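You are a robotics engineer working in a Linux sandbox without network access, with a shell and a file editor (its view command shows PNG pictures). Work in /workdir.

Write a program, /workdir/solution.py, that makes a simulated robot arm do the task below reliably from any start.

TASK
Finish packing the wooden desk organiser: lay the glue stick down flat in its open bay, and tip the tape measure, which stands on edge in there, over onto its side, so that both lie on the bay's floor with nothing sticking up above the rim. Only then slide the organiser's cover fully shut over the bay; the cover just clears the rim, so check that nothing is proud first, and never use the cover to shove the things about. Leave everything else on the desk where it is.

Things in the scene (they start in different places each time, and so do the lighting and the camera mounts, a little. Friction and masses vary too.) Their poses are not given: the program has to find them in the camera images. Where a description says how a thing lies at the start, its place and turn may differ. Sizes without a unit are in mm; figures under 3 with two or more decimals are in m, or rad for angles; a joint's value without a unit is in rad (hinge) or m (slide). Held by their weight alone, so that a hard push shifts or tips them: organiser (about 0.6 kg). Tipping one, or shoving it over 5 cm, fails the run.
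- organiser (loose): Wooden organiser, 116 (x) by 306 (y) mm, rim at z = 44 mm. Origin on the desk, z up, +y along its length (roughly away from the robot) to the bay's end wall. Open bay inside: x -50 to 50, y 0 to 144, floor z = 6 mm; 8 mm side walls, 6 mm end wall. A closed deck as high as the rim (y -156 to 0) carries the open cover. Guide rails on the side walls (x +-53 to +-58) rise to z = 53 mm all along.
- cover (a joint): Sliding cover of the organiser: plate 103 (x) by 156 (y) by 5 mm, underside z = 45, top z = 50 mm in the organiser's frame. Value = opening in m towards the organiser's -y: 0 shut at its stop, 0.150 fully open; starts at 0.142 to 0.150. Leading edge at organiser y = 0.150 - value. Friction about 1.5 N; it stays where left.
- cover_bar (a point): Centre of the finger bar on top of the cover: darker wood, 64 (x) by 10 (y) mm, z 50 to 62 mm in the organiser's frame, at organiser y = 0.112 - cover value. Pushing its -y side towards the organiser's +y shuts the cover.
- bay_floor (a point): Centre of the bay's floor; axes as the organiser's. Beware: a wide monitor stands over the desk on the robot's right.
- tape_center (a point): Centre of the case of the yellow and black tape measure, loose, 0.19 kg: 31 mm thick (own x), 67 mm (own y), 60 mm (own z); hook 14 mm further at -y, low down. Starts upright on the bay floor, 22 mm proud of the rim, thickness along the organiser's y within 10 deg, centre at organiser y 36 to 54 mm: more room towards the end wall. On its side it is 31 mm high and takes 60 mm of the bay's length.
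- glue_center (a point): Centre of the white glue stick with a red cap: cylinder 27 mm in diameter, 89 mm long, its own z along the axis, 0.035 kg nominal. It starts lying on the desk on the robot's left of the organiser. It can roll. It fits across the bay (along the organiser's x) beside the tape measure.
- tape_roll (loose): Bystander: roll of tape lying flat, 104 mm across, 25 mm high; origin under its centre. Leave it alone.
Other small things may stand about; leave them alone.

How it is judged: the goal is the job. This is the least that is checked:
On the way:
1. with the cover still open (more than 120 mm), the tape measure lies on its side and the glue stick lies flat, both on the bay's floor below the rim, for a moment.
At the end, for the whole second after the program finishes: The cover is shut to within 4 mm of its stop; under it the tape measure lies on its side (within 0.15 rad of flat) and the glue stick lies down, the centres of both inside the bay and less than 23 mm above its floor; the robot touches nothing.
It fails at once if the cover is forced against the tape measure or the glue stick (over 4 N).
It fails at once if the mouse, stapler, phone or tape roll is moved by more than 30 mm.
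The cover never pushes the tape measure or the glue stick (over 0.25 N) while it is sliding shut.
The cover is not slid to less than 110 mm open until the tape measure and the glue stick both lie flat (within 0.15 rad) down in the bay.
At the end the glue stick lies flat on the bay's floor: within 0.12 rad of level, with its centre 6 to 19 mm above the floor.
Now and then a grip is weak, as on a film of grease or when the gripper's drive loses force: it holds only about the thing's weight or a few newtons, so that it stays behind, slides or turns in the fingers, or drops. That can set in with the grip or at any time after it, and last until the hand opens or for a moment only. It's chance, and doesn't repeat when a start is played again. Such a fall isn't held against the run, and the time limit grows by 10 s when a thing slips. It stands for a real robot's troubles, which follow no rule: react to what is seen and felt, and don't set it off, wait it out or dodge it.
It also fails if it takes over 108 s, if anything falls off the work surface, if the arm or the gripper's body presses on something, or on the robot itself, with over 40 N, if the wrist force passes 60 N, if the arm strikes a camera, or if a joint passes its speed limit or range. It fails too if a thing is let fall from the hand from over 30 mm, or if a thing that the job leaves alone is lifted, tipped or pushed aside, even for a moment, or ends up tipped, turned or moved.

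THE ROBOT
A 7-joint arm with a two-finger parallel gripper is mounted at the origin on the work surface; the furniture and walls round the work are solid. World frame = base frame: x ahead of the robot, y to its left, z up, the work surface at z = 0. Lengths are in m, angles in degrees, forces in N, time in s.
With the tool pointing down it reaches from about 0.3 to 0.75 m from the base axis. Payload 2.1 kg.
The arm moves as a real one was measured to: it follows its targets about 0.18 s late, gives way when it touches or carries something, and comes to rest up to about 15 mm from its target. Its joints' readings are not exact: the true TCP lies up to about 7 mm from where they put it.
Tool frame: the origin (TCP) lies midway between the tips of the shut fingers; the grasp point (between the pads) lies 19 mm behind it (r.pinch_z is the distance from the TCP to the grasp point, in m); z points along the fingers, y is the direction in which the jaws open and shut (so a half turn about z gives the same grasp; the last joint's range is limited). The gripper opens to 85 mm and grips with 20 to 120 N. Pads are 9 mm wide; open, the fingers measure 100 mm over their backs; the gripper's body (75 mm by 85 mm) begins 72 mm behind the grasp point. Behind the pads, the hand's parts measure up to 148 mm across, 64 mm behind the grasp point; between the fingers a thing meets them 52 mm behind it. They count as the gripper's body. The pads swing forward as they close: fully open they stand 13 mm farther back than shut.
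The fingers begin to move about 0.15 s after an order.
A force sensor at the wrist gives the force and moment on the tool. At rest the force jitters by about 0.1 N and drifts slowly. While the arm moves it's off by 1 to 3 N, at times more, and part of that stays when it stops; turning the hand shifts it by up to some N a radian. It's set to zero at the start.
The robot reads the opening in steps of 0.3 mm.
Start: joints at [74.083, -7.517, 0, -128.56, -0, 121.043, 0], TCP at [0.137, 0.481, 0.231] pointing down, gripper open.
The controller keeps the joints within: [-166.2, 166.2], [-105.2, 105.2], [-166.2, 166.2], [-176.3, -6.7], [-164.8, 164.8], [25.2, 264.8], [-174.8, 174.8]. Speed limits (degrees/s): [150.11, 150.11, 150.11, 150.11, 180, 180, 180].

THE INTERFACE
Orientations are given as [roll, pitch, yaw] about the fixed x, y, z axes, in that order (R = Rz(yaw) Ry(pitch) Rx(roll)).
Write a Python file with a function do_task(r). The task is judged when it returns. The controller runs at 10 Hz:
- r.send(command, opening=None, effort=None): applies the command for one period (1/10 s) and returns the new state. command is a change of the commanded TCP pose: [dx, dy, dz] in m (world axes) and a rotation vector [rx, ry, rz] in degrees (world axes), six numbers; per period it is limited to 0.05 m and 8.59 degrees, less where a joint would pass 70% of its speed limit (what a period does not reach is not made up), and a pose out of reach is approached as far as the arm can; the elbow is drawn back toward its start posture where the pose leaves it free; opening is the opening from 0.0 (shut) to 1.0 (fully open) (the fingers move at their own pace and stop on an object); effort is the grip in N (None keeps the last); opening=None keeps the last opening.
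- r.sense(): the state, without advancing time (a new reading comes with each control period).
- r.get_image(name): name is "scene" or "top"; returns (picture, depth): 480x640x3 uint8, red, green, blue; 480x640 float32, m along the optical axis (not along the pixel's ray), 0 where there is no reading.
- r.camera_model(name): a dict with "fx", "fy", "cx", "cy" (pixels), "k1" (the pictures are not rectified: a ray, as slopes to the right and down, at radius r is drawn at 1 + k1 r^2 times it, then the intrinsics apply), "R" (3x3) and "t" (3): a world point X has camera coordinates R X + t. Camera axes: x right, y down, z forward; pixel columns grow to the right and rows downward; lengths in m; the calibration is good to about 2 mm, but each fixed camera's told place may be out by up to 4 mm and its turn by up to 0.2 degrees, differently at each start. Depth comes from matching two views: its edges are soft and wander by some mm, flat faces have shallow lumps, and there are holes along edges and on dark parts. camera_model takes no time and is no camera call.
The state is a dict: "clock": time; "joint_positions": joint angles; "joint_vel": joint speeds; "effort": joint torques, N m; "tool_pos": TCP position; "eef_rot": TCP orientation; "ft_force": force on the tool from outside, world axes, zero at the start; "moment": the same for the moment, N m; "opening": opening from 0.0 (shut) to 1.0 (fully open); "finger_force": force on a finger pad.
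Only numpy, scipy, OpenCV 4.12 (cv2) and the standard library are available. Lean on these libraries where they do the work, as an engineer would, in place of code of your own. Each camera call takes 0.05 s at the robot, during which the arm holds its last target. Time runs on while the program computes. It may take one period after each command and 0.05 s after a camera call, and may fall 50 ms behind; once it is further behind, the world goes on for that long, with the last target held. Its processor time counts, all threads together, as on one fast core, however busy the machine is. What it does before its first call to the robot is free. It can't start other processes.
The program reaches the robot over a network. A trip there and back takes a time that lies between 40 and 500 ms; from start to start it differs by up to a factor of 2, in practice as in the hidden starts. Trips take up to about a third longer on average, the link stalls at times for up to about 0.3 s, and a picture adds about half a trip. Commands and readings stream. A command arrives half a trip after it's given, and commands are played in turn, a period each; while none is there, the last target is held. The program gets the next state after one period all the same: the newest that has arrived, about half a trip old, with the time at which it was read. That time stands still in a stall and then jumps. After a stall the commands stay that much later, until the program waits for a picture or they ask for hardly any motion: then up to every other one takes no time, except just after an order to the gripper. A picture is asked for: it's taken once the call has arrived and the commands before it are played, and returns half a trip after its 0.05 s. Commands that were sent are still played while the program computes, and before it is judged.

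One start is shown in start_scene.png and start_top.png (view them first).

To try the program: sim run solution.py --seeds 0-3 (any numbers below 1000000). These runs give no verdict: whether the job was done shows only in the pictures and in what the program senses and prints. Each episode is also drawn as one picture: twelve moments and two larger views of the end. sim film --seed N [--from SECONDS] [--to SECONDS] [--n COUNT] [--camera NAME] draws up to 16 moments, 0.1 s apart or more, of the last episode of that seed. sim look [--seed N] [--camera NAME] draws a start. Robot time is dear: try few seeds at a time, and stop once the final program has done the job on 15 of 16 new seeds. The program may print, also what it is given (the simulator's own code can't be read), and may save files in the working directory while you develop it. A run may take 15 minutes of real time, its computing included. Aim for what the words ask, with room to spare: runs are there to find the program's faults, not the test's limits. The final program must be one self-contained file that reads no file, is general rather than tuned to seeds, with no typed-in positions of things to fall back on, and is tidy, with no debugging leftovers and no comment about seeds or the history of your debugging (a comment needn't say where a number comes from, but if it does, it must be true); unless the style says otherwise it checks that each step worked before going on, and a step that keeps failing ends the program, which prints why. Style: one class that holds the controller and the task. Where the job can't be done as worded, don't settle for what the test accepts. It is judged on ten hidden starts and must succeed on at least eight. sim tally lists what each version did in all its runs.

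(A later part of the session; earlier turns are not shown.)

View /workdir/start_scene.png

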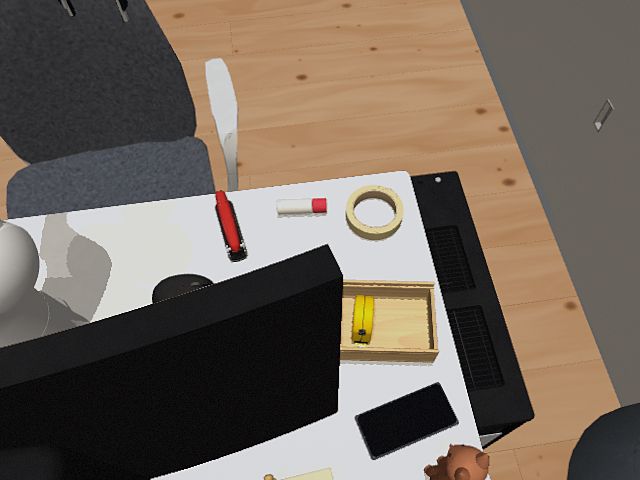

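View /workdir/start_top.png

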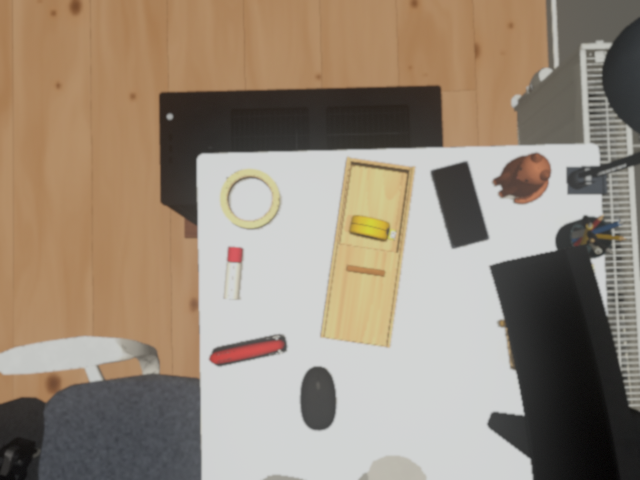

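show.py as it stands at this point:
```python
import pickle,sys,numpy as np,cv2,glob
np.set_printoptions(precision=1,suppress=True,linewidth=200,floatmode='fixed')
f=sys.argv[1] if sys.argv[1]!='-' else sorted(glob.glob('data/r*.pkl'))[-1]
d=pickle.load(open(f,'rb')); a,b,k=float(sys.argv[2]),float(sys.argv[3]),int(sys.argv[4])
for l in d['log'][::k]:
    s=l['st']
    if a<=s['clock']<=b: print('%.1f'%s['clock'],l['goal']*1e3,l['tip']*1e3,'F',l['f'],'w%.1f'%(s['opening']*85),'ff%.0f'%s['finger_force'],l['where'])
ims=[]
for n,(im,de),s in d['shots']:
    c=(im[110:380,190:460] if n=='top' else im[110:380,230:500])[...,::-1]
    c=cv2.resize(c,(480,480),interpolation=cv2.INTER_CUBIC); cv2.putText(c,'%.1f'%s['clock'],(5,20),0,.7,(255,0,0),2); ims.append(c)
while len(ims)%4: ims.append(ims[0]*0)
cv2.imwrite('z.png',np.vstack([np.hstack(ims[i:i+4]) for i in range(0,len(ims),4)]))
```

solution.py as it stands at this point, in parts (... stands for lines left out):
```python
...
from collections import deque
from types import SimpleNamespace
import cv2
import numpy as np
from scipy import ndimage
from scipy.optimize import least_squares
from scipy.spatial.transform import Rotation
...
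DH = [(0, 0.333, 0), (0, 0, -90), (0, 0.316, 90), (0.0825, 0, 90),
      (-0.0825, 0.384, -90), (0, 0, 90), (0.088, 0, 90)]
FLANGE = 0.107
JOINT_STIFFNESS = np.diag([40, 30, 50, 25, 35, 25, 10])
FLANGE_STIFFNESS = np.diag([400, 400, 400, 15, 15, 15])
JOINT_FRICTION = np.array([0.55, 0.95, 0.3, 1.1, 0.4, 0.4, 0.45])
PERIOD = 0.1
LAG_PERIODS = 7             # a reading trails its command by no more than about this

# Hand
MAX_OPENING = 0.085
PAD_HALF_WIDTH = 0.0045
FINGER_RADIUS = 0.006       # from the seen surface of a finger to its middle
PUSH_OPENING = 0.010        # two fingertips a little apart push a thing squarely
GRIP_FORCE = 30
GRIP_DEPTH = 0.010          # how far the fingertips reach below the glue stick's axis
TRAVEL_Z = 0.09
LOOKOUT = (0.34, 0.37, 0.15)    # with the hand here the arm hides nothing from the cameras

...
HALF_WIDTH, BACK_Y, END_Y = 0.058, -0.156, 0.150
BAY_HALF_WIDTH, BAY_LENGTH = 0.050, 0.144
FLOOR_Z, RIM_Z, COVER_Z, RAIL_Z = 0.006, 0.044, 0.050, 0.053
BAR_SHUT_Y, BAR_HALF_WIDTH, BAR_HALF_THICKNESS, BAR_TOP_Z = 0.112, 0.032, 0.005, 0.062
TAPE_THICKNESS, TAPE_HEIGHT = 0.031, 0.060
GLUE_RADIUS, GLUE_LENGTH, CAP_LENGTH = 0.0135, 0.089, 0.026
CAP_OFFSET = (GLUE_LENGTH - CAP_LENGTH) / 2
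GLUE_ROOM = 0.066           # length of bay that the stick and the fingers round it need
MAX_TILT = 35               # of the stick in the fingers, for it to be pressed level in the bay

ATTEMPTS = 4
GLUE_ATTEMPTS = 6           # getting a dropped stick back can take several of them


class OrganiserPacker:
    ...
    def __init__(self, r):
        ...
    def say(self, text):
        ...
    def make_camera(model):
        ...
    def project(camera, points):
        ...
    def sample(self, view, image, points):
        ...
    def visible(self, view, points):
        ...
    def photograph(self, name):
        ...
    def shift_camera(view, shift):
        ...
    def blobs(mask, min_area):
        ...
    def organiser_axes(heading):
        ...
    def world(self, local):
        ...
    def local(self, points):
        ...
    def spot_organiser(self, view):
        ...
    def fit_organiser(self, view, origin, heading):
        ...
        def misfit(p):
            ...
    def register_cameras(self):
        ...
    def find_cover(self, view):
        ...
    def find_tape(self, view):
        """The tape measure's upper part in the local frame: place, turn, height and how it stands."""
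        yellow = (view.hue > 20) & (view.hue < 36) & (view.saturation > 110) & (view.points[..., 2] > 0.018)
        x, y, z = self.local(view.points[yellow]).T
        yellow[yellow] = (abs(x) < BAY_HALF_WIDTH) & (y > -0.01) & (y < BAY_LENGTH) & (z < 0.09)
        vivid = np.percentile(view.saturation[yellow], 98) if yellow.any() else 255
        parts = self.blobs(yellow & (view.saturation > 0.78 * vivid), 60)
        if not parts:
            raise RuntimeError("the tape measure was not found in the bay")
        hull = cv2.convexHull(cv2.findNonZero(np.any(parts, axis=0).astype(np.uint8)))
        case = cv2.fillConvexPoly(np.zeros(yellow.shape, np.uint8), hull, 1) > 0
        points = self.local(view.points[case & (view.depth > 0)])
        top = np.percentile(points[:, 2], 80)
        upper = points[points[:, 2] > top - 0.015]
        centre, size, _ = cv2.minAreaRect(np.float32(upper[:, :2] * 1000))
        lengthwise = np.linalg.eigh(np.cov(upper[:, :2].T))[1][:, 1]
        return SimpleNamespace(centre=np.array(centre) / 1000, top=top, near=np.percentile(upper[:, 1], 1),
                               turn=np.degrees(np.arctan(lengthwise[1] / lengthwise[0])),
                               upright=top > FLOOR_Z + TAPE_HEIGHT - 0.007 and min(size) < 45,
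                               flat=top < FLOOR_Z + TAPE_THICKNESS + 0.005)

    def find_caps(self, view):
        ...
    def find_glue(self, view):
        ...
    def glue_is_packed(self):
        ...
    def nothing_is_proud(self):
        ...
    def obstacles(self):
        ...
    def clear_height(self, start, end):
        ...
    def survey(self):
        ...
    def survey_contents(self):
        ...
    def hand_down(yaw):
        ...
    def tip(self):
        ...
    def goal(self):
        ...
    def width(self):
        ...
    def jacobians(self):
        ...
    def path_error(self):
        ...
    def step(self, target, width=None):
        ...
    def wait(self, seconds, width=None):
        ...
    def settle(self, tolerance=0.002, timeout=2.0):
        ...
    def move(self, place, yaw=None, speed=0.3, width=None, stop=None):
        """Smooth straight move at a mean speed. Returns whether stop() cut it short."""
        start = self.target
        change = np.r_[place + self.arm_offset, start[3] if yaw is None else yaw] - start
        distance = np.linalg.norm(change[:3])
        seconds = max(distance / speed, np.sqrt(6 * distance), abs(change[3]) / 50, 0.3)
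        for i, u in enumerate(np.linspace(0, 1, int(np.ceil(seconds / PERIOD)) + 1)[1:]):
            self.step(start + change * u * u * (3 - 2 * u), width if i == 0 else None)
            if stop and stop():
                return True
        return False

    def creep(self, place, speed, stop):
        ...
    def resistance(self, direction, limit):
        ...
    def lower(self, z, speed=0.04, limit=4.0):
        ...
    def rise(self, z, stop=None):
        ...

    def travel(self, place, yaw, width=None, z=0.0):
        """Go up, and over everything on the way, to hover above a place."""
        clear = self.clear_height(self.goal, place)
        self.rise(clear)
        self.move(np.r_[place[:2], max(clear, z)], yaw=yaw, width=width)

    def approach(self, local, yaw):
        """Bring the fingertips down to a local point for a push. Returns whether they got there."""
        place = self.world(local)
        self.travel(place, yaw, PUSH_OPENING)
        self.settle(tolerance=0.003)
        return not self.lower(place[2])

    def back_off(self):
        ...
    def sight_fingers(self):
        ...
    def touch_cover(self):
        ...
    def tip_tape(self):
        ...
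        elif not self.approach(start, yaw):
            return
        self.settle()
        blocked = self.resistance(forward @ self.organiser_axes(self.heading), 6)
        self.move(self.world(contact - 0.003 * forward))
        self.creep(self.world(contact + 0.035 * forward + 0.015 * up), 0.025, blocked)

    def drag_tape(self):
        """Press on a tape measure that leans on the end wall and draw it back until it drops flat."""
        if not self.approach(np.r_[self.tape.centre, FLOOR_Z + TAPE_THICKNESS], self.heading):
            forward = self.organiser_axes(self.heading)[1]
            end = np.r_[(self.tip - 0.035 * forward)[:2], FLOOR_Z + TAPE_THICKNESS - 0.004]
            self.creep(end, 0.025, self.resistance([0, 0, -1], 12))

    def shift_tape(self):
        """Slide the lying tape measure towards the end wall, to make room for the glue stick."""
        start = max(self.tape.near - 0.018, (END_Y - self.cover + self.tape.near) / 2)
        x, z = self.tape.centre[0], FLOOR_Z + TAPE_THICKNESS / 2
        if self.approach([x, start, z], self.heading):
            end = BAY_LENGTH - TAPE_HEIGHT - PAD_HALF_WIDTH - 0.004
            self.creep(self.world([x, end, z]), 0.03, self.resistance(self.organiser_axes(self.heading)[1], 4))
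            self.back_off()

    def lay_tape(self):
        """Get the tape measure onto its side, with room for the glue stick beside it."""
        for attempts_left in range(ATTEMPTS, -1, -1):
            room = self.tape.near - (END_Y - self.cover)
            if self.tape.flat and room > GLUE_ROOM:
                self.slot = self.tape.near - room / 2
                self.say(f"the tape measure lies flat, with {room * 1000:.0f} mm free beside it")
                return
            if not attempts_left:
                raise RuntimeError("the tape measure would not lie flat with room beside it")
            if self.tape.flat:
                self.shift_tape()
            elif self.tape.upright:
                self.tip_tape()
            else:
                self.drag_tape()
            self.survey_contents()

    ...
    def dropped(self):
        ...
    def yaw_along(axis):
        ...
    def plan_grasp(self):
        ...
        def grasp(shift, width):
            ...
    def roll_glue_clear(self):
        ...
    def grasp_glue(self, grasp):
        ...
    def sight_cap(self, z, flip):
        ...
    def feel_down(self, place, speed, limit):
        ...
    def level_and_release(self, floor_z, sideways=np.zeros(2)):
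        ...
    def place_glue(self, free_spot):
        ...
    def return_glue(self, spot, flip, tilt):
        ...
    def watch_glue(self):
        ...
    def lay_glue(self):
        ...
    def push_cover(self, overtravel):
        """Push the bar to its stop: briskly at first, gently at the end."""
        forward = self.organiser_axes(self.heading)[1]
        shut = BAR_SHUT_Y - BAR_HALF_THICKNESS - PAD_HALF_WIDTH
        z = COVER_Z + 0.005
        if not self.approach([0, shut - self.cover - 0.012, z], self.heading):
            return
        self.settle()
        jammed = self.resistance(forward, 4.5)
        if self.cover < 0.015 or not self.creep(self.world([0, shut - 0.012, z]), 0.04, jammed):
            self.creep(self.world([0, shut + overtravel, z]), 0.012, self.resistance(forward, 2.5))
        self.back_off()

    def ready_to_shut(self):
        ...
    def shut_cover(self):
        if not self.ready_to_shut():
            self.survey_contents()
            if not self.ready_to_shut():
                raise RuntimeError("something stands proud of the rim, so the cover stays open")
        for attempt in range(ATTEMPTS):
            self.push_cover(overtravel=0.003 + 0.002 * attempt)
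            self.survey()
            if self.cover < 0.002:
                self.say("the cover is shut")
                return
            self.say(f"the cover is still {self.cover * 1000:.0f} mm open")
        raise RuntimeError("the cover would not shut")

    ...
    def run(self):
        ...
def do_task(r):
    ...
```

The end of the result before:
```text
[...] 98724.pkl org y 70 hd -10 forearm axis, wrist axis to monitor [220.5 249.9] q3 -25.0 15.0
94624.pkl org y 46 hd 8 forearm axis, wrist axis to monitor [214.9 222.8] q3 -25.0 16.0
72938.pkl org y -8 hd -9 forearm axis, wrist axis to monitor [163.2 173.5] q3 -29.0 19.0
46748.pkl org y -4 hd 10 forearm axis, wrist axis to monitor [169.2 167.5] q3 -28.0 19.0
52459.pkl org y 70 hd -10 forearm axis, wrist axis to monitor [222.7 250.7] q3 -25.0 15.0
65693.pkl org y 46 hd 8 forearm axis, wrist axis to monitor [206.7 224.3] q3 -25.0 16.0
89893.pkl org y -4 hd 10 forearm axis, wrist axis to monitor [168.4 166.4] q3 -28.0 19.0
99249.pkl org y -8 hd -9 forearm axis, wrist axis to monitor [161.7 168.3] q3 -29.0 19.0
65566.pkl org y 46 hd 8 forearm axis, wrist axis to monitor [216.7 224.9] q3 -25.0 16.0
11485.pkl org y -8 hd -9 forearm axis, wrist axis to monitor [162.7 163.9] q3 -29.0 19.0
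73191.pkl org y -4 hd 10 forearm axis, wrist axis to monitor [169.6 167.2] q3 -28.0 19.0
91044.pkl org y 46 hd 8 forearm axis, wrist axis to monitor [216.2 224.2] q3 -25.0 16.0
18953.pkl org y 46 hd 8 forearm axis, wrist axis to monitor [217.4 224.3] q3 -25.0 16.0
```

```bash
cd /workdir; python3 - <<'E'
s=open('solution.py').read()
def rep(a,b):
    global s
    assert s.count(a)==1,a
    s=s.replace(a,b)
def between(a,b,new):
    global s
    i=s.index(a); j=s.index(b,i); s=s[:i]+new+s[j:]
between("    def drag_tape","    def shift_tape","")
rep('''            else:
                self.drag_tape()
''','')
rep('''        centre, size, _ = cv2.minAreaRect(np.float32(upper[:, :2] * 1000))
''','''        centre = cv2.minAreaRect(np.float32(upper[:, :2] * 1000))[0]
''')
rep('''upright=top > FLOOR_Z + TAPE_HEIGHT - 0.007 and min(size) < 45,
                               flat=top < FLOOR_Z + TAPE_THICKNESS + 0.005)''','''upright=top > FLOOR_Z + TAPE_HEIGHT - 0.008, flat=top < RIM_Z - 0.001)''')
rep("MAX_TILT = 35","MAX_TILT = 30")
rep("def approach(self, local, yaw):","def approach(self, local, yaw, width=PUSH_OPENING):")
rep("self.travel(place, yaw, PUSH_OPENING)","self.travel(place, yaw, width)")
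rep("PAD_HALF_WIDTH = 0.0045\n","PAD_HALF_WIDTH, FINGER_THICKNESS = 0.0045, 0.0075\n")
rep("BAR_HALF_THICKNESS - PAD_HALF_WIDTH","BAR_HALF_THICKNESS - FINGER_THICKNESS")
rep('''        if not self.approach([0, shut - self.cover - 0.012, z], self.heading):
''','''        yaw = self.heading + 90     # turns the wide parts of hand and wrist away from the monitor
        if not self.approach([0, shut - self.cover - 0.012, z], yaw, width=0):
''')
open('solution.py','w').write(s)
E
cat solution.py tail.py > dev.py; sim run dev.py --seeds 9,15,16 | grep -v "glue (arr"; python3 show.py - 44 70 3 | grep push_cover
```

```text
seed 9: ran (47.54 s, 0.17 s of it while the program computed)
  peaks (forces smoothed over 0.04 s; joint_speed as a share of its limit): {'wrist_N': 6.59, 'joint_speed': 0.62}
  printed:
    [ 15.7 s] the tape measure lies flat, with 68 mm free beside it
      cap [34.   0.2 -6.2] offset [ 4.2 -5.2  3. ] t 25.4
    [ 32.1 s] the glue stick lies in the bay
    [ 45.5 s] the cover is shut
    organiser moved [([-0.2, -0.1], -0.1), ([-0.1, -0.1], -0.1), ([0.1, -0.1], 0.0)]
    cover 2.0 weak []
    data/r1799227681162.pkl
seed 15: ran (60.62 s, 0.39 s of it while the program computed)
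  peaks (forces smoothed over 0.04 s; joint_speed as a share of its limit): {'wrist_N': 7.77, 'joint_speed': 0.6}
  printed:
    [ 25.2 s] the tape measure lies flat, with 71 mm free beside it
      cap [31.2  1.8 -5.4] offset [ 2.2 -0.   3. ] t 36.6
    [ 44.6 s] the glue stick lies in the bay
    [ 58.3 s] the cover is shut
    organiser moved [([0.0, 0.1], -0.0), ([0.1, 0.1], -0.0), ([-0.0, 0.1], -0.0), ([0.4, 0.0], -0.0)]
    cover 0.5 weak [32.9, 33.0]
    data/r1799227701942.pkl
seed 16: ran (61.23 s, 0.22 s of it while the program computed)
  peaks (forces smoothed over 0.04 s; joint_speed as a share of its limit): {'wrist_N': 6.63, 'joint_speed': 0.61}
  printed:
    [ 25.9 s] the tape measure lies flat, with 77 mm free beside it
      cap [29.3 -2.1 -7.7] offset [ 0.7 -8.1  3. ] t 36.9
    [ 44.6 s] the glue stick lies in the bay
    [ 59.2 s] the cover is shut
    organiser moved [([-0.0, -0.0], -0.0), ([-0.1, -0.0], -0.0), ([-0.1, -0.1], -0.0), ([0.6, -0.2], -0.0)]
    cover 1.0 weak []
    data/r1799227693787.pkl
seed 9 drawn, picture: /workdir/pics/film_41_9.png
seed 15 drawn, picture: /workdir/pics/film_41_15.png
seed 16 drawn, picture: /workdir/pics/film_41_16.png
3 run
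47.1 [ -0.0 -54.5  84.0] [ -9.2 -55.9  90.9] F [ 1.0  0.2 -0.3] w0.0 ff0 push_cover/approach/settle
47.4 [ -0.0 -54.5  84.0] [  0.1 -52.6  88.9] F [ 0.2 -0.1 -0.0] w0.0 ff0 push_cover/approach/settle
47.7 [ -0.0 -54.5  84.0] [ -0.7 -53.2  87.2] F [ 0.1 -0.1  0.4] w0.0 ff0 push_cover/approach/settle
48.0 [ -0.0 -54.5  84.0] [ -0.9 -54.0  82.8] F [-0.0 -0.1  0.4] w0.0 ff0 push_cover/approach/settle
49.5 [ -0.0 -54.5  55.0] [ -0.4 -54.8  52.7] F [ 0.0 -0.1  0.6] w0.0 ff0 shut_cover/push_cover/settle
49.8 [ -0.0 -54.5  55.0] [  0.3 -54.3  52.8] F [-0.1  0.0  0.1] w0.0 ff0 shut_cover/push_cover/settle
50.1 [ -0.0 -54.5  55.0] [  0.8 -54.1  52.8] F [ 0.1 -0.1  0.4] w0.0 ff0 shut_cover/push_cover/settle
50.4 [ -0.0 -54.5  55.0] [  0.4 -53.5  53.8] F [-0.1 -0.1  0.2] w0.0 ff0 shut_cover/push_cover/creep
50.7 [ -0.0 -42.7  55.0] [  0.1 -53.5  54.4] F [ 0.0 -0.3 -0.2] w0.0 ff0 shut_cover/push_cover/creep
51.0 [ -0.0 -30.8  55.0] [  2.4 -45.9  57.1] F [ 0.1 -0.3  0.1] w0.0 ff0 shut_cover/push_cover/creep
51.3 [ -0.0 -19.0  55.0] [  3.2 -34.7  57.7] F [ 0.2 -1.7  1.0] w-0.0 ff1 shut_cover/push_cover/creep
51.6 [-0.0 -7.2 55.0] [  3.2 -22.8  57.8] F [ 0.3 -1.7  1.5] w-0.0 ff1 shut_cover/push_cover/creep
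51.9 [-0.0  4.7 55.0] [  2.6 -11.0  56.8] F [ 0.5 -1.9  1.6] w-0.0 ff1 shut_cover/push_cover/creep
52.2 [-0.0 16.5 55.0] [ 1.6  0.7 55.5] F [ 0.6 -2.0  1.4] w-0.0 ff1 shut_cover/push_cover/creep
52.5 [ 0.0 28.3 55.0] [ 1.0 11.7 54.8] F [ 0.9 -2.0  1.6] w-0.0 ff1 shut_cover/push_cover/creep
52.8 [-0.0 40.2 55.0] [ 0.8 23.5 54.6] F [ 1.1 -1.7  1.5] w-0.0 ff1 shut_cover/push_cover/creep
53.1 [ 0.0 52.0 55.0] [ 0.8 35.6 54.6] F [ 1.1 -1.7  1.5] w-0.0 ff1 shut_cover/push_cover/creep
53.4 [-0.0 63.8 55.0] [ 0.8 47.3 54.7] F [ 1.6 -1.8  1.6] w-0.0 ff1 shut_cover/push_cover/creep
53.7 [ 0.0 75.7 55.0] [ 0.9 59.3 54.8] F [ 1.1 -1.3  1.5] w-0.0 ff1 shut_cover/push_cover/creep
54.0 [ 0.0 87.5 55.0] [ 0.8 70.0 54.7] F [ 1.1 -2.0  0.9] w-0.0 ff1 shut_cover/push_cover/creep
54.3 [ 0.0 87.5 55.0] [ 0.5 81.7 54.6] F [ 1.1 -1.7  1.1] w-0.0 ff1 shut_cover/push_cover/creep
54.6 [-0.0 89.8 55.0] [-1.2 83.8 54.1] F [ 0.5 -0.5  0.2] w-0.0 ff0 shut_cover/push_cover/creep
54.9 [ 0.0 93.3 55.0] [-1.8 85.3 54.1] F [ 1.2 -1.5  0.7] w-0.0 ff1 shut_cover/push_cover/creep
55.2 [ 0.0 96.7 55.0] [-1.7 89.7 54.2] F [ 0.7 -1.6  0.4] w-0.0 ff1 shut_cover/push_cover/creep
55.3 [  0.0 100.2  55.0] [-1.7 91.7 54.2] F [ 0.6 -1.5  0.4] w-0.0 ff1 shut_cover/push_cover/creep
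55.8 [  0.0 102.5  55.0] [-1.7 97.5 54.2] F [ 0.3 -1.3  0.0] w-0.0 ff1 shut_cover/push_cover/creep
56.1 [  0.0 102.5  55.0] [ -1.6 100.4  54.3] F [-0.1 -1.5  0.1] w-0.0 ff1 push_cover/back_off/move
```

```bash
cd /workdir; sed -i 's/overtravel=0.003 + 0.002/overtravel=0.0045 + 0.002/; s|abs(change\[3\]) / 50|abs(change[3]) / 43|' solution.py; cat solution.py; awk 'length>120' solution.py
```

```text
"""Pack the desk organiser: tip the tape measure over, lay the glue stick in, shut the cover.

Units are m, N and degrees. "World" is the scene camera's frame, levelled on the desk; the top
camera and the arm are registered to it. "Local" is the organiser's frame.
"""
from collections import deque
from types import SimpleNamespace

import cv2
import numpy as np
from scipy import ndimage
from scipy.optimize import least_squares
from scipy.spatial.transform import Rotation

# Arm: modified DH rows (a, d, alpha), and an approximate model of its stiffness and dry friction.
DH = [(0, 0.333, 0), (0, 0, -90), (0, 0.316, 90), (0.0825, 0, 90),
      (-0.0825, 0.384, -90), (0, 0, 90), (0.088, 0, 90)]
FLANGE = 0.107
JOINT_STIFFNESS = np.diag([40, 30, 50, 25, 35, 25, 10])
FLANGE_STIFFNESS = np.diag([400, 400, 400, 15, 15, 15])
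JOINT_FRICTION = np.array([0.55, 0.95, 0.3, 1.1, 0.4, 0.4, 0.45])
PERIOD = 0.1
LAG_PERIODS = 7             # a reading trails its command by no more than about this

# Hand
MAX_OPENING = 0.085
PAD_HALF_WIDTH, FINGER_THICKNESS = 0.0045, 0.0075
FINGER_RADIUS = 0.006       # from the seen surface of a finger to its middle
PUSH_OPENING = 0.010        # two fingertips a little apart push a thing squarely
GRIP_FORCE = 30
GRIP_DEPTH = 0.010          # how far the fingertips reach below the glue stick's axis
TRAVEL_Z = 0.09
LOOKOUT = (0.34, 0.37, 0.15)    # with the hand here the arm hides nothing from the cameras

# Organiser (local) and its contents
HALF_WIDTH, BACK_Y, END_Y = 0.058, -0.156, 0.150
BAY_HALF_WIDTH, BAY_LENGTH = 0.050, 0.144
FLOOR_Z, RIM_Z, COVER_Z, RAIL_Z = 0.006, 0.044, 0.050, 0.053
BAR_SHUT_Y, BAR_HALF_WIDTH, BAR_HALF_THICKNESS, BAR_TOP_Z = 0.112, 0.032, 0.005, 0.062
TAPE_THICKNESS, TAPE_HEIGHT = 0.031, 0.060
GLUE_RADIUS, GLUE_LENGTH, CAP_LENGTH = 0.0135, 0.089, 0.026
CAP_OFFSET = (GLUE_LENGTH - CAP_LENGTH) / 2
GLUE_ROOM = 0.066           # length of bay that the stick and the fingers round it need
MAX_TILT = 30               # of the stick in the fingers, for it to be pressed level in the bay

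ATTEMPTS = 4
GLUE_ATTEMPTS = 6           # getting a dropped stick back can take several of them


class OrganiserPacker:
    """Perception, arm control and the steps of the task."""

    def __init__(self, r):
        self.r = r
        self.cameras = {name: self.make_camera(r.camera_model(name)) for name in ("top", "scene")}
        self.views = {}
        self.origin, self.heading = None, None      # organiser: place, and direction of its +y
        self.cover = self.tape = self.glue = None
        self.slot = None                            # local y at which the glue stick is to lie

        self.state = r.sense()
        self.arm_offset = np.zeros(3)               # TCP as the arm reads it, minus TCP in the world
        self.target = np.r_[self.state["tool_pos"], self.state["eef_rot"][2]]   # x, y, z, yaw
        self.targets = deque([self.target] * LAG_PERIODS, maxlen=LAG_PERIODS)
        self.forces = deque([self.state["ft_force"]], maxlen=3)
        self.command = self.target[:3], self.hand_down(self.target[3])
        self.trim = np.zeros(6)
        self.friction_side = np.zeros(7)

    def say(self, text):
        print(f"[{self.state['clock']:5.1f} s] {text}")

    # ------------------------------------------------------------------ cameras

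    @staticmethod
    def make_camera(model):
        """Camera with one world ray per pixel, scaled to unit depth."""
        matrix = np.array([[model["fx"], 0, model["cx"]], [0, model["fy"], model["cy"]], [0, 0, 1]])
        distortion = np.array([model["k1"], 0, 0, 0])
        rotation = np.asarray(model["R"])
        pixels = np.mgrid[:640, :480].T.astype(np.float32).reshape(-1, 1, 2)
        slopes = cv2.undistortPoints(pixels, matrix, distortion).reshape(480, 640, 2)
        rays = (np.dstack([slopes, np.ones((480, 640))]) @ rotation).astype(np.float32)
        return SimpleNamespace(matrix=matrix, distortion=distortion, rotation=rotation, rays=rays,
                               centre=-rotation.T @ np.asarray(model["t"]))

    @staticmethod
    def project(camera, points):
        """Pixel rows, pixel columns and depths of world points."""
        seen = (np.reshape(points, (-1, 3)) - camera.centre) @ camera.rotation.T
        pixels = cv2.projectPoints(seen, np.zeros(3), np.zeros(3), camera.matrix, camera.distortion)[0]
        return pixels[:, 0, 1], pixels[:, 0, 0], seen[:, 2]

    def sample(self, view, image, points):
        """Values of an image where world points are drawn."""
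        return ndimage.map_coordinates(image, self.project(view.camera, points)[:2], order=1, mode="nearest")

    def visible(self, view, points):
        """Which world points have nothing standing well in front of them."""
        nearest = cv2.erode(np.where(view.depth > 0, view.depth, np.float32(9)), np.ones((13, 13)))
        return self.sample(view, nearest, points) > self.project(view.camera, points)[2] - 0.12

    def photograph(self, name):
        rgb, depth = self.r.get_image(name)
        hue, saturation, value = cv2.split(cv2.cvtColor(rgb, cv2.COLOR_RGB2HSV))
        view = SimpleNamespace(camera=self.cameras[name], rgb=rgb.astype(np.float32), hue=hue,
                               saturation=saturation, value=value, depth=depth)
        view.points = view.camera.centre.astype(np.float32) + view.camera.rays * depth[..., None]
        view.points[depth == 0] = np.nan
        self.views[name] = view
        return view

    @staticmethod
    def shift_camera(view, shift):
        view.camera.centre = view.camera.centre + shift
        view.points += np.float32(shift)

    @staticmethod
    def blobs(mask, min_area):
        """Connected parts of a mask, the largest first."""
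        _, labels, stats, _ = cv2.connectedComponentsWithStats(mask.astype(np.uint8))
        areas = stats[1:, cv2.CC_STAT_AREA]
        return [labels == i + 1 for i in np.argsort(-areas) if areas[i] >= min_area]

    # ------------------------------------------------------------------ perception

    @staticmethod
    def organiser_axes(heading):
        """Rows: the organiser's x, y and z in the world."""
        c, s = np.cos(np.radians(heading)), np.sin(np.radians(heading))
        return np.array([[s, -c, 0], [c, s, 0], [0, 0, 1]])

    def world(self, local):
        return self.origin + np.asarray(local) @ self.organiser_axes(self.heading)

    def local(self, points):
        return (points - self.origin) @ self.organiser_axes(self.heading).T

    def spot_organiser(self, view):
        """Rough pose of the organiser: the wooden thing of its size and height."""
        z = view.points[..., 2]
        wood = (view.hue > 8) & (view.hue < 36) & (view.saturation > 50) & (z > 0.028) & (z < 0.08)
        for blob in self.blobs(cv2.morphologyEx(wood.astype(np.uint8), cv2.MORPH_CLOSE, np.ones((3, 3))), 3000):
            centre, size, angle = cv2.minAreaRect(view.points[blob & wood][:, :2] * 1000)
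            if abs(max(size) - 1000 * (END_Y - BACK_Y)) < 25 and abs(min(size) - 2000 * HALF_WIDTH) < 25:
                heading = (angle + (0 if size[0] > size[1] else 90) + 90) % 180 - 90
                return np.r_[np.array(centre) / 1000, 0], heading
        raise RuntimeError("the organiser was not found")

    def fit_organiser(self, view, origin, heading):
        """Refine the organiser's pose by laying its outline on the border of the wood colour."""
        axes = self.organiser_axes(heading)
        eye = (view.camera.centre - origin) @ axes.T
        outline = [(side * HALF_WIDTH, y, 0 if side * eye[0] > HALF_WIDTH else RAIL_Z)
                   for side in (-1, 1) for y in np.linspace(BACK_Y + 0.01, END_Y - 0.01, 50)]
        outline += [(x, y, RIM_Z) for y in (BACK_Y, END_Y) for x in np.linspace(-0.045, 0.045, 20)]
        outline = np.array(outline)
        outline = outline[self.visible(view, origin + outline @ axes)]

        red, green, blue = cv2.split(view.rgb)
        warmth = (red - blue) / (red + green + blue + 60)
        floor = np.array([(x, y, RIM_Z) for x in (-0.04, 0, 0.04) for y in np.linspace(0.06, 0.14, 9)])
        level = np.median(self.sample(view, warmth, origin + floor @ axes))
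        wood = ((warmth > 0.55 * level) & ~(view.points[..., 2] < -0.03)).astype(np.uint8)
        wood = cv2.morphologyEx(wood, cv2.MORPH_CLOSE, np.ones((3, 3)))
        distance = (cv2.distanceTransform(1 - wood, cv2.DIST_L2, 3)
                    - cv2.distanceTransform(wood, cv2.DIST_L2, 3) + wood - 0.5)

        def misfit(p):
            return self.sample(view, distance, np.r_[p[:2] / 1000, 0] + outline @ self.organiser_axes(p[2]))

        pose = np.r_[origin[:2] * 1000, heading]
        for scale in (4, 1):
            pose = least_squares(misfit, pose, loss="cauchy", f_scale=scale, xtol=1e-4, max_nfev=20).x
        if np.median(abs(misfit(pose))) > 1.5:
            raise RuntimeError("the organiser's outline does not fit the picture")
        return np.r_[pose[:2] / 1000, 0], pose[2]

    def register_cameras(self):
        """Level both cameras on the desk and make them agree on where the organiser is."""
        top, scene = self.views["top"], self.views["scene"]
        origin, heading = self.spot_organiser(top)
        for view in (top, scene):
            points = view.points[(view.saturation < 50) & (view.value > 110)]
            desk = points[(abs(points[:, 2]) < 0.018) & (np.linalg.norm(points - origin, axis=1) < 0.25)]
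            self.shift_camera(view, np.array([0, 0, -np.median(desk[:, 2])]))
        origin, heading = self.fit_organiser(top, origin, heading)
        self.origin, self.heading = self.fit_organiser(scene, origin, heading)
        bay = np.array([0, BAY_LENGTH / 2, 0])
        self.shift_camera(top, self.world(bay) - origin - bay @ self.organiser_axes(heading))

    def find_cover(self, view):
        """The cover's opening, from the place of its darker bar."""
        ys = np.arange(-0.050, 0.125, 0.0005)
        grid = self.world([(x, y, (COVER_Z + BAR_TOP_Z) / 2)
                           for y in ys for x in np.linspace(-0.8, 0.8, 14) * BAR_HALF_WIDTH])
        red, green, _ = cv2.split(view.rgb)
        paleness, height = (np.median(self.sample(view, image, grid).reshape(len(ys), -1), axis=1)
                            for image in (green / (red + 1), np.nan_to_num(view.points[..., 2])))
        contrast = ndimage.gaussian_laplace(paleness, BAR_HALF_THICKNESS / 0.0005 * 0.8)
        contrast[ndimage.uniform_filter1d(height, 20) < RIM_Z] = -np.inf
        return BAR_SHUT_Y - ys[np.argmax(contrast)]

    def find_tape(self, view):
        """The tape measure's upper part in the local frame: place, turn, height and how it stands."""
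        yellow = (view.hue > 20) & (view.hue < 36) & (view.saturation > 110) & (view.points[..., 2] > 0.018)
        x, y, z = self.local(view.points[yellow]).T
        yellow[yellow] = (abs(x) < BAY_HALF_WIDTH) & (y > -0.01) & (y < BAY_LENGTH) & (z < 0.09)
        vivid = np.percentile(view.saturation[yellow], 98) if yellow.any() else 255
        parts = self.blobs(yellow & (view.saturation > 0.78 * vivid), 60)
        if not parts:
            raise RuntimeError("the tape measure was not found in the bay")
        hull = cv2.convexHull(cv2.findNonZero(np.any(parts, axis=0).astype(np.uint8)))
        case = cv2.fillConvexPoly(np.zeros(yellow.shape, np.uint8), hull, 1) > 0
        points = self.local(view.points[case & (view.depth > 0)])
        top = np.percentile(points[:, 2], 80)
        upper = points[points[:, 2] > top - 0.015]
        centre = cv2.minAreaRect(np.float32(upper[:, :2] * 1000))[0]
        lengthwise = np.linalg.eigh(np.cov(upper[:, :2].T))[1][:, 1]
        return SimpleNamespace(centre=np.array(centre) / 1000, top=top, near=np.percentile(upper[:, 1], 1),
                               turn=np.degrees(np.arctan(lengthwise[1] / lengthwise[0])),
                               upright=top > FLOOR_Z + TAPE_HEIGHT - 0.008, flat=top < RIM_Z - 0.001)

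    def find_caps(self, view):
        """Centres of all red things of the size of the glue stick's cap."""
        red = ((view.hue > 168) | (view.hue < 4)) & (view.saturation > 90) & (view.value > 45)
        caps = []
        for blob in self.blobs(red & ~(view.points[..., 2] < -0.02), 70):
            depths = view.depth[blob & (view.depth > 0)]
            if len(depths) < 30:
                continue
            depth = np.median(depths)
            size = np.array(cv2.minAreaRect(cv2.findNonZero(blob.astype(np.uint8)))[1])
            size *= depth / view.camera.matrix[0, 0]
            if size.min() > 0.015 and size.max() < 0.045:
                caps.append(view.camera.centre + view.camera.rays[blob].mean(0) * (depth + 0.75 * GLUE_RADIUS))
        return caps

    def find_glue(self, view):
        """The glue stick: a red cap with a white body behind it. Its axis points to the cap."""
        white = (view.saturation < 55) & (view.value > 75) & (view.points[..., 2] > 0.013)
        cores = view.points[white] + view.camera.rays[white] * 0.75 * GLUE_RADIUS
        axes = Rotation.from_euler("yz", np.mgrid[-75:76:15, 0:360:10].reshape(2, -1).T, degrees=True).apply([1, 0, 0])
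        best, support = None, 120
        for cap in self.find_caps(view):
            near = cap - cores[np.linalg.norm(cores - cap, axis=1) < GLUE_LENGTH]
            along = near @ axes.T
            across = np.sqrt(np.maximum((near ** 2).sum(1)[:, None] - along ** 2, 0))
            inside = (along > CAP_LENGTH / 2) & (along < GLUE_LENGTH - CAP_LENGTH / 2) & (across < 0.019)
            body = near[inside[:, np.argmax(inside.sum(0))]]
            if len(body) > support:
                axis = body.mean(0) / np.linalg.norm(body.mean(0))
                best, support = SimpleNamespace(cap=cap, axis=axis, centre=cap - CAP_OFFSET * axis), len(body)
        return best

    def glue_is_packed(self):
        if self.glue is None:
            return False
        x, y, _ = self.local(self.glue.centre)
        highest_end = self.glue.centre[2] + CAP_OFFSET * abs(self.glue.axis[2])
        return abs(x) < BAY_HALF_WIDTH and 0 < y < BAY_LENGTH and highest_end < FLOOR_Z + GLUE_RADIUS + 0.009

    def nothing_is_proud(self):
        """No patch of the open bay stands above the rim, in either camera."""
        for view in self.views.values():
            raised = cv2.medianBlur(np.nan_to_num(view.points[..., 2]), 5) > RIM_Z + 0.001
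            x, y, z = self.local(view.points[raised]).T
            inside = ((abs(x) < BAY_HALF_WIDTH - 0.008) & (z < 0.12)
                      & (y > END_Y - self.cover + 0.008) & (y < BAY_LENGTH - 0.008))
            if inside.sum() > 15:
                return False
        return True

    def obstacles(self):
        """Points on the things on the desk, with the organiser's thin parts, which depth blurs, put in."""
        points = self.views["top"].points
        z = cv2.medianBlur(np.nan_to_num(points[..., 2]), 5)
        by_arm_or_monitor = cv2.dilate(z, np.ones((21, 21))) > 0.18     # their soft edges are no obstacles
< truncated lines 279-429 >
...avel(place, yaw, width)
        self.settle(tolerance=0.003)
        return not self.lower(place[2])

    def back_off(self):
        """Take the fingers off what they have pushed towards the end wall."""
        self.move(self.tip - 0.008 * self.organiser_axes(self.heading)[1])

    # ------------------------------------------------------------------ calibration

    def sight_fingers(self):
        """Find the arm's horizontal offset by showing the open fingers to the scene camera."""
        self.travel(self.world([-0.10, 0.09, 0]), yaw=90, width=0.05, z=0.11)
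        for _ in range(ATTEMPTS):
            self.settle(tolerance=0.008)
            view = self.photograph("scene")
            self.wait(0.1)
            hand = Rotation.from_euler("xyz", self.state["eef_rot"], degrees=True).as_matrix()
            points = (view.points[view.points[..., 2] > self.tip[2]] - self.tip) @ hand
            points = points[(abs(points[:, 0]) < 0.035) & (abs(points[:, 1]) < 0.06)
                            & (points[:, 2] < -0.018) & (points[:, 2] > -0.040)]
            fingers = [points[side * points[:, 1] > 0] for side in (-1, 1)]
            if min(map(len, fingers)) > 15:
                middle = np.mean([np.median(finger, axis=0) for finger in fingers], axis=0)
                away = (self.tip - view.camera.centre)[:2]
                self.arm_offset[:2] -= hand[:2, :2] @ middle[:2] + FINGER_RADIUS * away / np.linalg.norm(away)
                return
        raise RuntimeError("the fingers were not seen")

    def touch_cover(self):
        """Find the arm's vertical offset by touching the cover between its bar and its leading edge."""
        spot = self.world([0, END_Y - self.cover - 0.015, COVER_Z])
        self.travel(spot, self.heading, PUSH_OPENING)
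        for _ in range(ATTEMPTS):
            self.move(spot + [0, 0, 0.018])
            self.settle(tolerance=0.003)
            if self.lower(COVER_Z - 0.016, speed=0.015, limit=2.5) and abs(self.tip[2] - COVER_Z) < 0.012:
                self.arm_offset[2] += self.tip[2] - COVER_Z
                self.move(spot + [0, 0, 0.005])
                return
        raise RuntimeError("the cover was not felt at its height")

    # ------------------------------------------------------------------ tape measure

    def tip_tape(self):
        """Push high on the face and upwards, as that point goes when the case rolls over its far edge."""
        turn = np.radians(self.tape.turn)
        forward, up = np.array([-np.sin(turn), np.cos(turn), 0]), np.array([0, 0, 1])
        contact = np.r_[self.tape.centre, COVER_Z + 0.004] - (TAPE_THICKNESS / 2 + PAD_HALF_WIDTH) * forward
        start, yaw = contact - 0.008 * forward, self.heading + self.tape.turn
        if self.goal[2] < self.tape.top:    # still low, from touching the cover
            self.move(self.world(start), yaw=yaw, speed=0.04)
        elif not self.approach(start, yaw):
            return
        self.settle()
        blocked = self.resistance(forward @ self.organiser_axes(self.heading), 6)
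        self.move(self.world(contact - 0.003 * forward))
        self.creep(self.world(contact + 0.035 * forward + 0.015 * up), 0.025, blocked)

    def shift_tape(self):
        """Slide the lying tape measure towards the end wall, to make room for the glue stick."""
        start = max(self.tape.near - 0.018, (END_Y - self.cover + self.tape.near) / 2)
        x, z = self.tape.centre[0], FLOOR_Z + TAPE_THICKNESS / 2
        if self.approach([x, start, z], self.heading):
            end = BAY_LENGTH - TAPE_HEIGHT - PAD_HALF_WIDTH - 0.004
            self.creep(self.world([x, end, z]), 0.03, self.resistance(self.organiser_axes(self.heading)[1], 4))
            self.back_off()

    def lay_tape(self):
        """Get the tape measure onto its side, with room for the glue stick beside it."""
        for attempts_left in range(ATTEMPTS, -1, -1):
            room = self.tape.near - (END_Y - self.cover)
            if self.tape.flat and room > GLUE_ROOM:
                self.slot = self.tape.near - room / 2
                self.say(f"the tape measure lies flat, with {room * 1000:.0f} mm free beside it")
                return
            if not attempts_left:
                raise RuntimeError("the tape measure would not lie flat with room beside it")
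            if self.tape.flat:
                self.shift_tape()
            elif self.tape.upright:
                self.tip_tape()
            self.survey_contents()

    # ------------------------------------------------------------------ glue stick

    def dropped(self):
        """Whether the jaws are shut on anything other than just the stick."""
        return not -0.008 < self.width - 2 * GLUE_RADIUS < 0.002

    @staticmethod
    def yaw_along(axis):
        return (np.degrees(np.arctan2(axis[1], axis[0])) + 90) % 180 - 90

    def plan_grasp(self):
        """Point on the stick's axis and jaw width that leave the fingers most room, the middle for choice."""
        centre, axis = self.glue.centre.copy(), self.glue.axis.copy()
        if centre[2] < GLUE_RADIUS + 0.006:     # it lies on the desk
            centre[2], axis[2] = GLUE_RADIUS, 0
        yaw = self.yaw_along(axis)
        frame = Rotation.from_euler("z", yaw, degrees=True).as_matrix()
        points = self.obstacles()
        points = points[np.linalg.norm(points[:, :2] - centre[:2], axis=1) < 0.1]

        def grasp(shift, width):
            point = centre + shift * axis
            along, across, above = ((points - point) @ frame).T
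            along, across = abs(along), abs(across)
            at_fingers = ((along < 0.009) & (across > GLUE_RADIUS + 0.005) & (across < width / 2 + 0.013)
                          & (above > -0.006))
            at_links = (along < 0.020) & (across < width / 2 + 0.030) & (above > 0.042)
            return SimpleNamespace(point=point, yaw=yaw, width=width, crowding=(at_fingers | at_links).sum() // 5)

        return min((grasp(shift, width) for shift in (0, -0.01, 0.01, -0.02, -0.03) for width in (0.048, 0.036)),
                   key=lambda option: option.crowding)

    def roll_glue_clear(self):
        """Roll a stick away from the bar or the outer wall that it lies against. Returns whether it lay so."""
        x, y, z = self.local(self.glue.centre)
        from_bar, from_wall = y - (BAR_SHUT_Y - self.cover), abs(x) - HALF_WIDTH
        if z > COVER_Z + 0.007 and abs(x) < HALF_WIDTH and abs(from_bar) < 0.035:
            away, behind, z = np.array([0, np.sign(from_bar), 0]), 0.022, BAR_TOP_Z + 0.004
        elif z < GLUE_RADIUS + 0.006 and 0 < from_wall < 0.04:
            away, behind, z = np.array([np.sign(x), 0, 0]), np.clip(from_wall - 0.010, 0.003, 0.022), GLUE_RADIUS
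        else:
            return False
        self.say("rolling the glue stick clear of the organiser")
        direction = away @ self.organiser_axes(self.heading)
        if not self.approach([x, y, z] - behind * away, self.yaw_along(direction)):
            z = self.tip[2] - 0.002             # the fingers are on top of the stick: roll it under them
        self.creep(np.r_[(self.glue.centre + 0.015 * direction)[:2], z], 0.025, self.resistance(direction, 4))
        return True

    def grasp_glue(self, grasp):
        """Grip the stick from above. Returns whether it is held firmly; if not, the fingers are open."""
        self.travel(grasp.point, grasp.yaw, grasp.width)
        self.settle(tolerance=0.003)
        if self.lower(grasp.point[2] - GRIP_DEPTH - 0.001) and self.tip[2] > grasp.point[2]:
            return False
        for _ in range(ATTEMPTS):
            self.wait(0.9, width=0)
            missed, firm = self.dropped(), self.state["finger_force"] > GRIP_FORCE / 2
            if firm and not missed:
                return True
            self.wait(0.6, width=grasp.width)
            if missed:
                break
            self.say("the grip felt weak: gripping again")
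        return False

    def sight_cap(self, z, flip):
        """Hold the stick over the bay, cap towards the scene camera. Returns the cap's place from the tip."""
        view = self.views["scene"]
        ys = np.arange(self.slot, BAY_LENGTH, 0.005)
        in_sight = self.visible(view, self.world([(CAP_OFFSET, y - 0.025, z) for y in ys]))
        place = self.world([0, ys[np.argmax(in_sight)], z])
        to_camera = view.camera.centre - place
        yaw = np.degrees(np.arctan2(to_camera[1], to_camera[0])) + flip
        if self.rise(z, stop=self.dropped) or self.move(place, yaw=yaw, stop=self.dropped):
            return None
        self.settle(tolerance=0.006)
        view = self.photograph("scene")
        self.wait(0.1)
        caps = [cap - self.tip for cap in self.find_caps(view)]
        return next((cap for cap in caps if np.linalg.norm(cap) < GLUE_LENGTH - CAP_LENGTH / 2), None)

    def feel_down(self, place, speed, limit):
        """Lower the stick until it presses with a force, or is gone from the fingers."""
        felt = self.resistance([0, 0, -1], limit)
        self.creep(place, speed, lambda: felt() or self.dropped())

    def level_and_release(self, floor_z, sideways=np.zeros(2)):
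        """A stick that is tilted in the fingers touches down early; pressing on turns it level."""
        if self.tip[2] > floor_z + GLUE_RADIUS - 0.003:
            self.feel_down(np.r_[self.goal[:2] + sideways, floor_z - 0.002], 0.025, 10)
        self.wait(0.6, width=2 * GLUE_RADIUS + 0.008)

    def place_glue(self, free_spot):
        """Set the held stick down across the bay or, if it sits too badly in the fingers, on the desk."""
        ahead = self.hand_down(self.target[3]).apply([1, 0, 0])
        flip = 0 if ahead @ self.glue.axis > 0 else 180
        z = self.clear_height(self.goal, self.world([0, self.slot, 0])) + abs(self.glue.axis[2]) * GLUE_LENGTH / 2
        tilt = 90
        for _ in range(2):
            cap = self.sight_cap(z, flip)
            if self.dropped():
                return
            if cap is None:
                continue
            # Across the jaws the stick is centred, so what the cap is off that way is the arm's error.
            along, across, _ = self.hand_down(self.target[3] - flip).inv().apply(cap)
            error = self.hand_down(self.target[3] - flip).apply([0, across, 0])
            above = cap[2] - GRIP_DEPTH + 0.003
            tilt = np.degrees(np.arctan2(above, along))
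            if abs(tilt) > MAX_TILT:
                break
            place = self.world([CAP_OFFSET - np.hypot(along, above), self.slot, z]) - error
            self.move(place, yaw=self.heading - 90 + flip)
            self.settle(tolerance=0.0015)
            self.feel_down(np.r_[place[:2], FLOOR_Z - 0.002], 0.03, 3)
            if self.dropped():
                return
            if self.tip[2] < FLOOR_Z + TAPE_THICKNESS - 0.002:    # lower than the rim or the tape measure allow
                self.level_and_release(FLOOR_Z)
                return
        self.return_glue(free_spot, flip, tilt)

    def return_glue(self, spot, flip, tilt):
        """Lay the stick where it first lay, drawing it away from its lower end as it comes down."""
        self.say("the glue stick sits badly in the fingers: putting it back to grip it again")
        z = self.clear_height(self.goal, spot.centre) + GLUE_LENGTH / 2
        yaw = self.yaw_along(spot.axis)
        self.rise(z)
        self.move(np.r_[spot.centre[:2], z], yaw=yaw)
        self.settle(tolerance=0.004)
        self.feel_down(np.r_[self.goal[:2], -0.008], 0.04, 3)
        upper_end = np.sign(np.sin(np.radians(2 * tilt))) * self.hand_down(yaw - flip).apply([1, 0, 0])
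        self.level_and_release(0, sideways=0.8 * self.tip[2] * upper_end[:2])

    def watch_glue(self):
        """Look again until a stick that may be rolling has come to rest."""
        for _ in range(2 * ATTEMPTS):
            before = self.glue
            self.glue = self.find_glue(self.photograph("top")) or self.find_glue(self.photograph("scene"))
            if before and self.glue and np.linalg.norm(self.glue.cap - before.cap) < 0.002:
                return
            self.wait(0.3)

    def lay_glue(self):
        first_seen = self.glue
        for _ in range(GLUE_ATTEMPTS):
            if self.glue is None:
                raise RuntimeError("the glue stick was not found")
            grasp = self.plan_grasp()
            if not (grasp.crowding and self.roll_glue_clear()) and self.grasp_glue(grasp):
                self.place_glue(first_seen)
            self.survey_contents()
            if not self.glue_is_packed():
                self.watch_glue()
            if self.glue_is_packed():
                self.say("the glue stick lies in the bay")
                return
            self.say("the glue stick is not in place")
        raise RuntimeError("the glue stick could not be laid flat in the bay")

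    # ------------------------------------------------------------------ cover

    def push_cover(self, overtravel):
        """Push the bar to its stop: briskly at first, gently at the end."""
        forward = self.organiser_axes(self.heading)[1]
        shut = BAR_SHUT_Y - BAR_HALF_THICKNESS - FINGER_THICKNESS
        z = COVER_Z + 0.005
        yaw = self.heading + 90     # turns the wide parts of hand and wrist away from the monitor
        if not self.approach([0, shut - self.cover - 0.012, z], yaw, width=0):
            return
        self.settle()
        jammed = self.resistance(forward, 4.5)
        if self.cover < 0.015 or not self.creep(self.world([0, shut - 0.012, z]), 0.04, jammed):
            self.creep(self.world([0, shut + overtravel, z]), 0.012, self.resistance(forward, 2.5))
        self.back_off()

    def ready_to_shut(self):
        return self.tape.flat and self.glue_is_packed() and self.nothing_is_proud()

    def shut_cover(self):
        if not self.ready_to_shut():
            self.survey_contents()
            if not self.ready_to_shut():
                raise RuntimeError("something stands proud of the rim, so the cover stays open")
        for attempt in range(ATTEMPTS):
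            self.push_cover(overtravel=0.0045 + 0.002 * attempt)
            self.survey()
            if self.cover < 0.002:
                self.say("the cover is shut")
                return
            self.say(f"the cover is still {self.cover * 1000:.0f} mm open")
        raise RuntimeError("the cover would not shut")

    # ------------------------------------------------------------------ task

    def run(self):
        try:
            self.survey_contents()
            self.sight_fingers()
            self.touch_cover()
            self.lay_tape()
            self.lay_glue()
            self.shut_cover()
        except RuntimeError as reason:
            self.say(f"giving up: {reason}")
            self.rise(TRAVEL_Z)


def do_task(r):
    OrganiserPacker(r).run()
```

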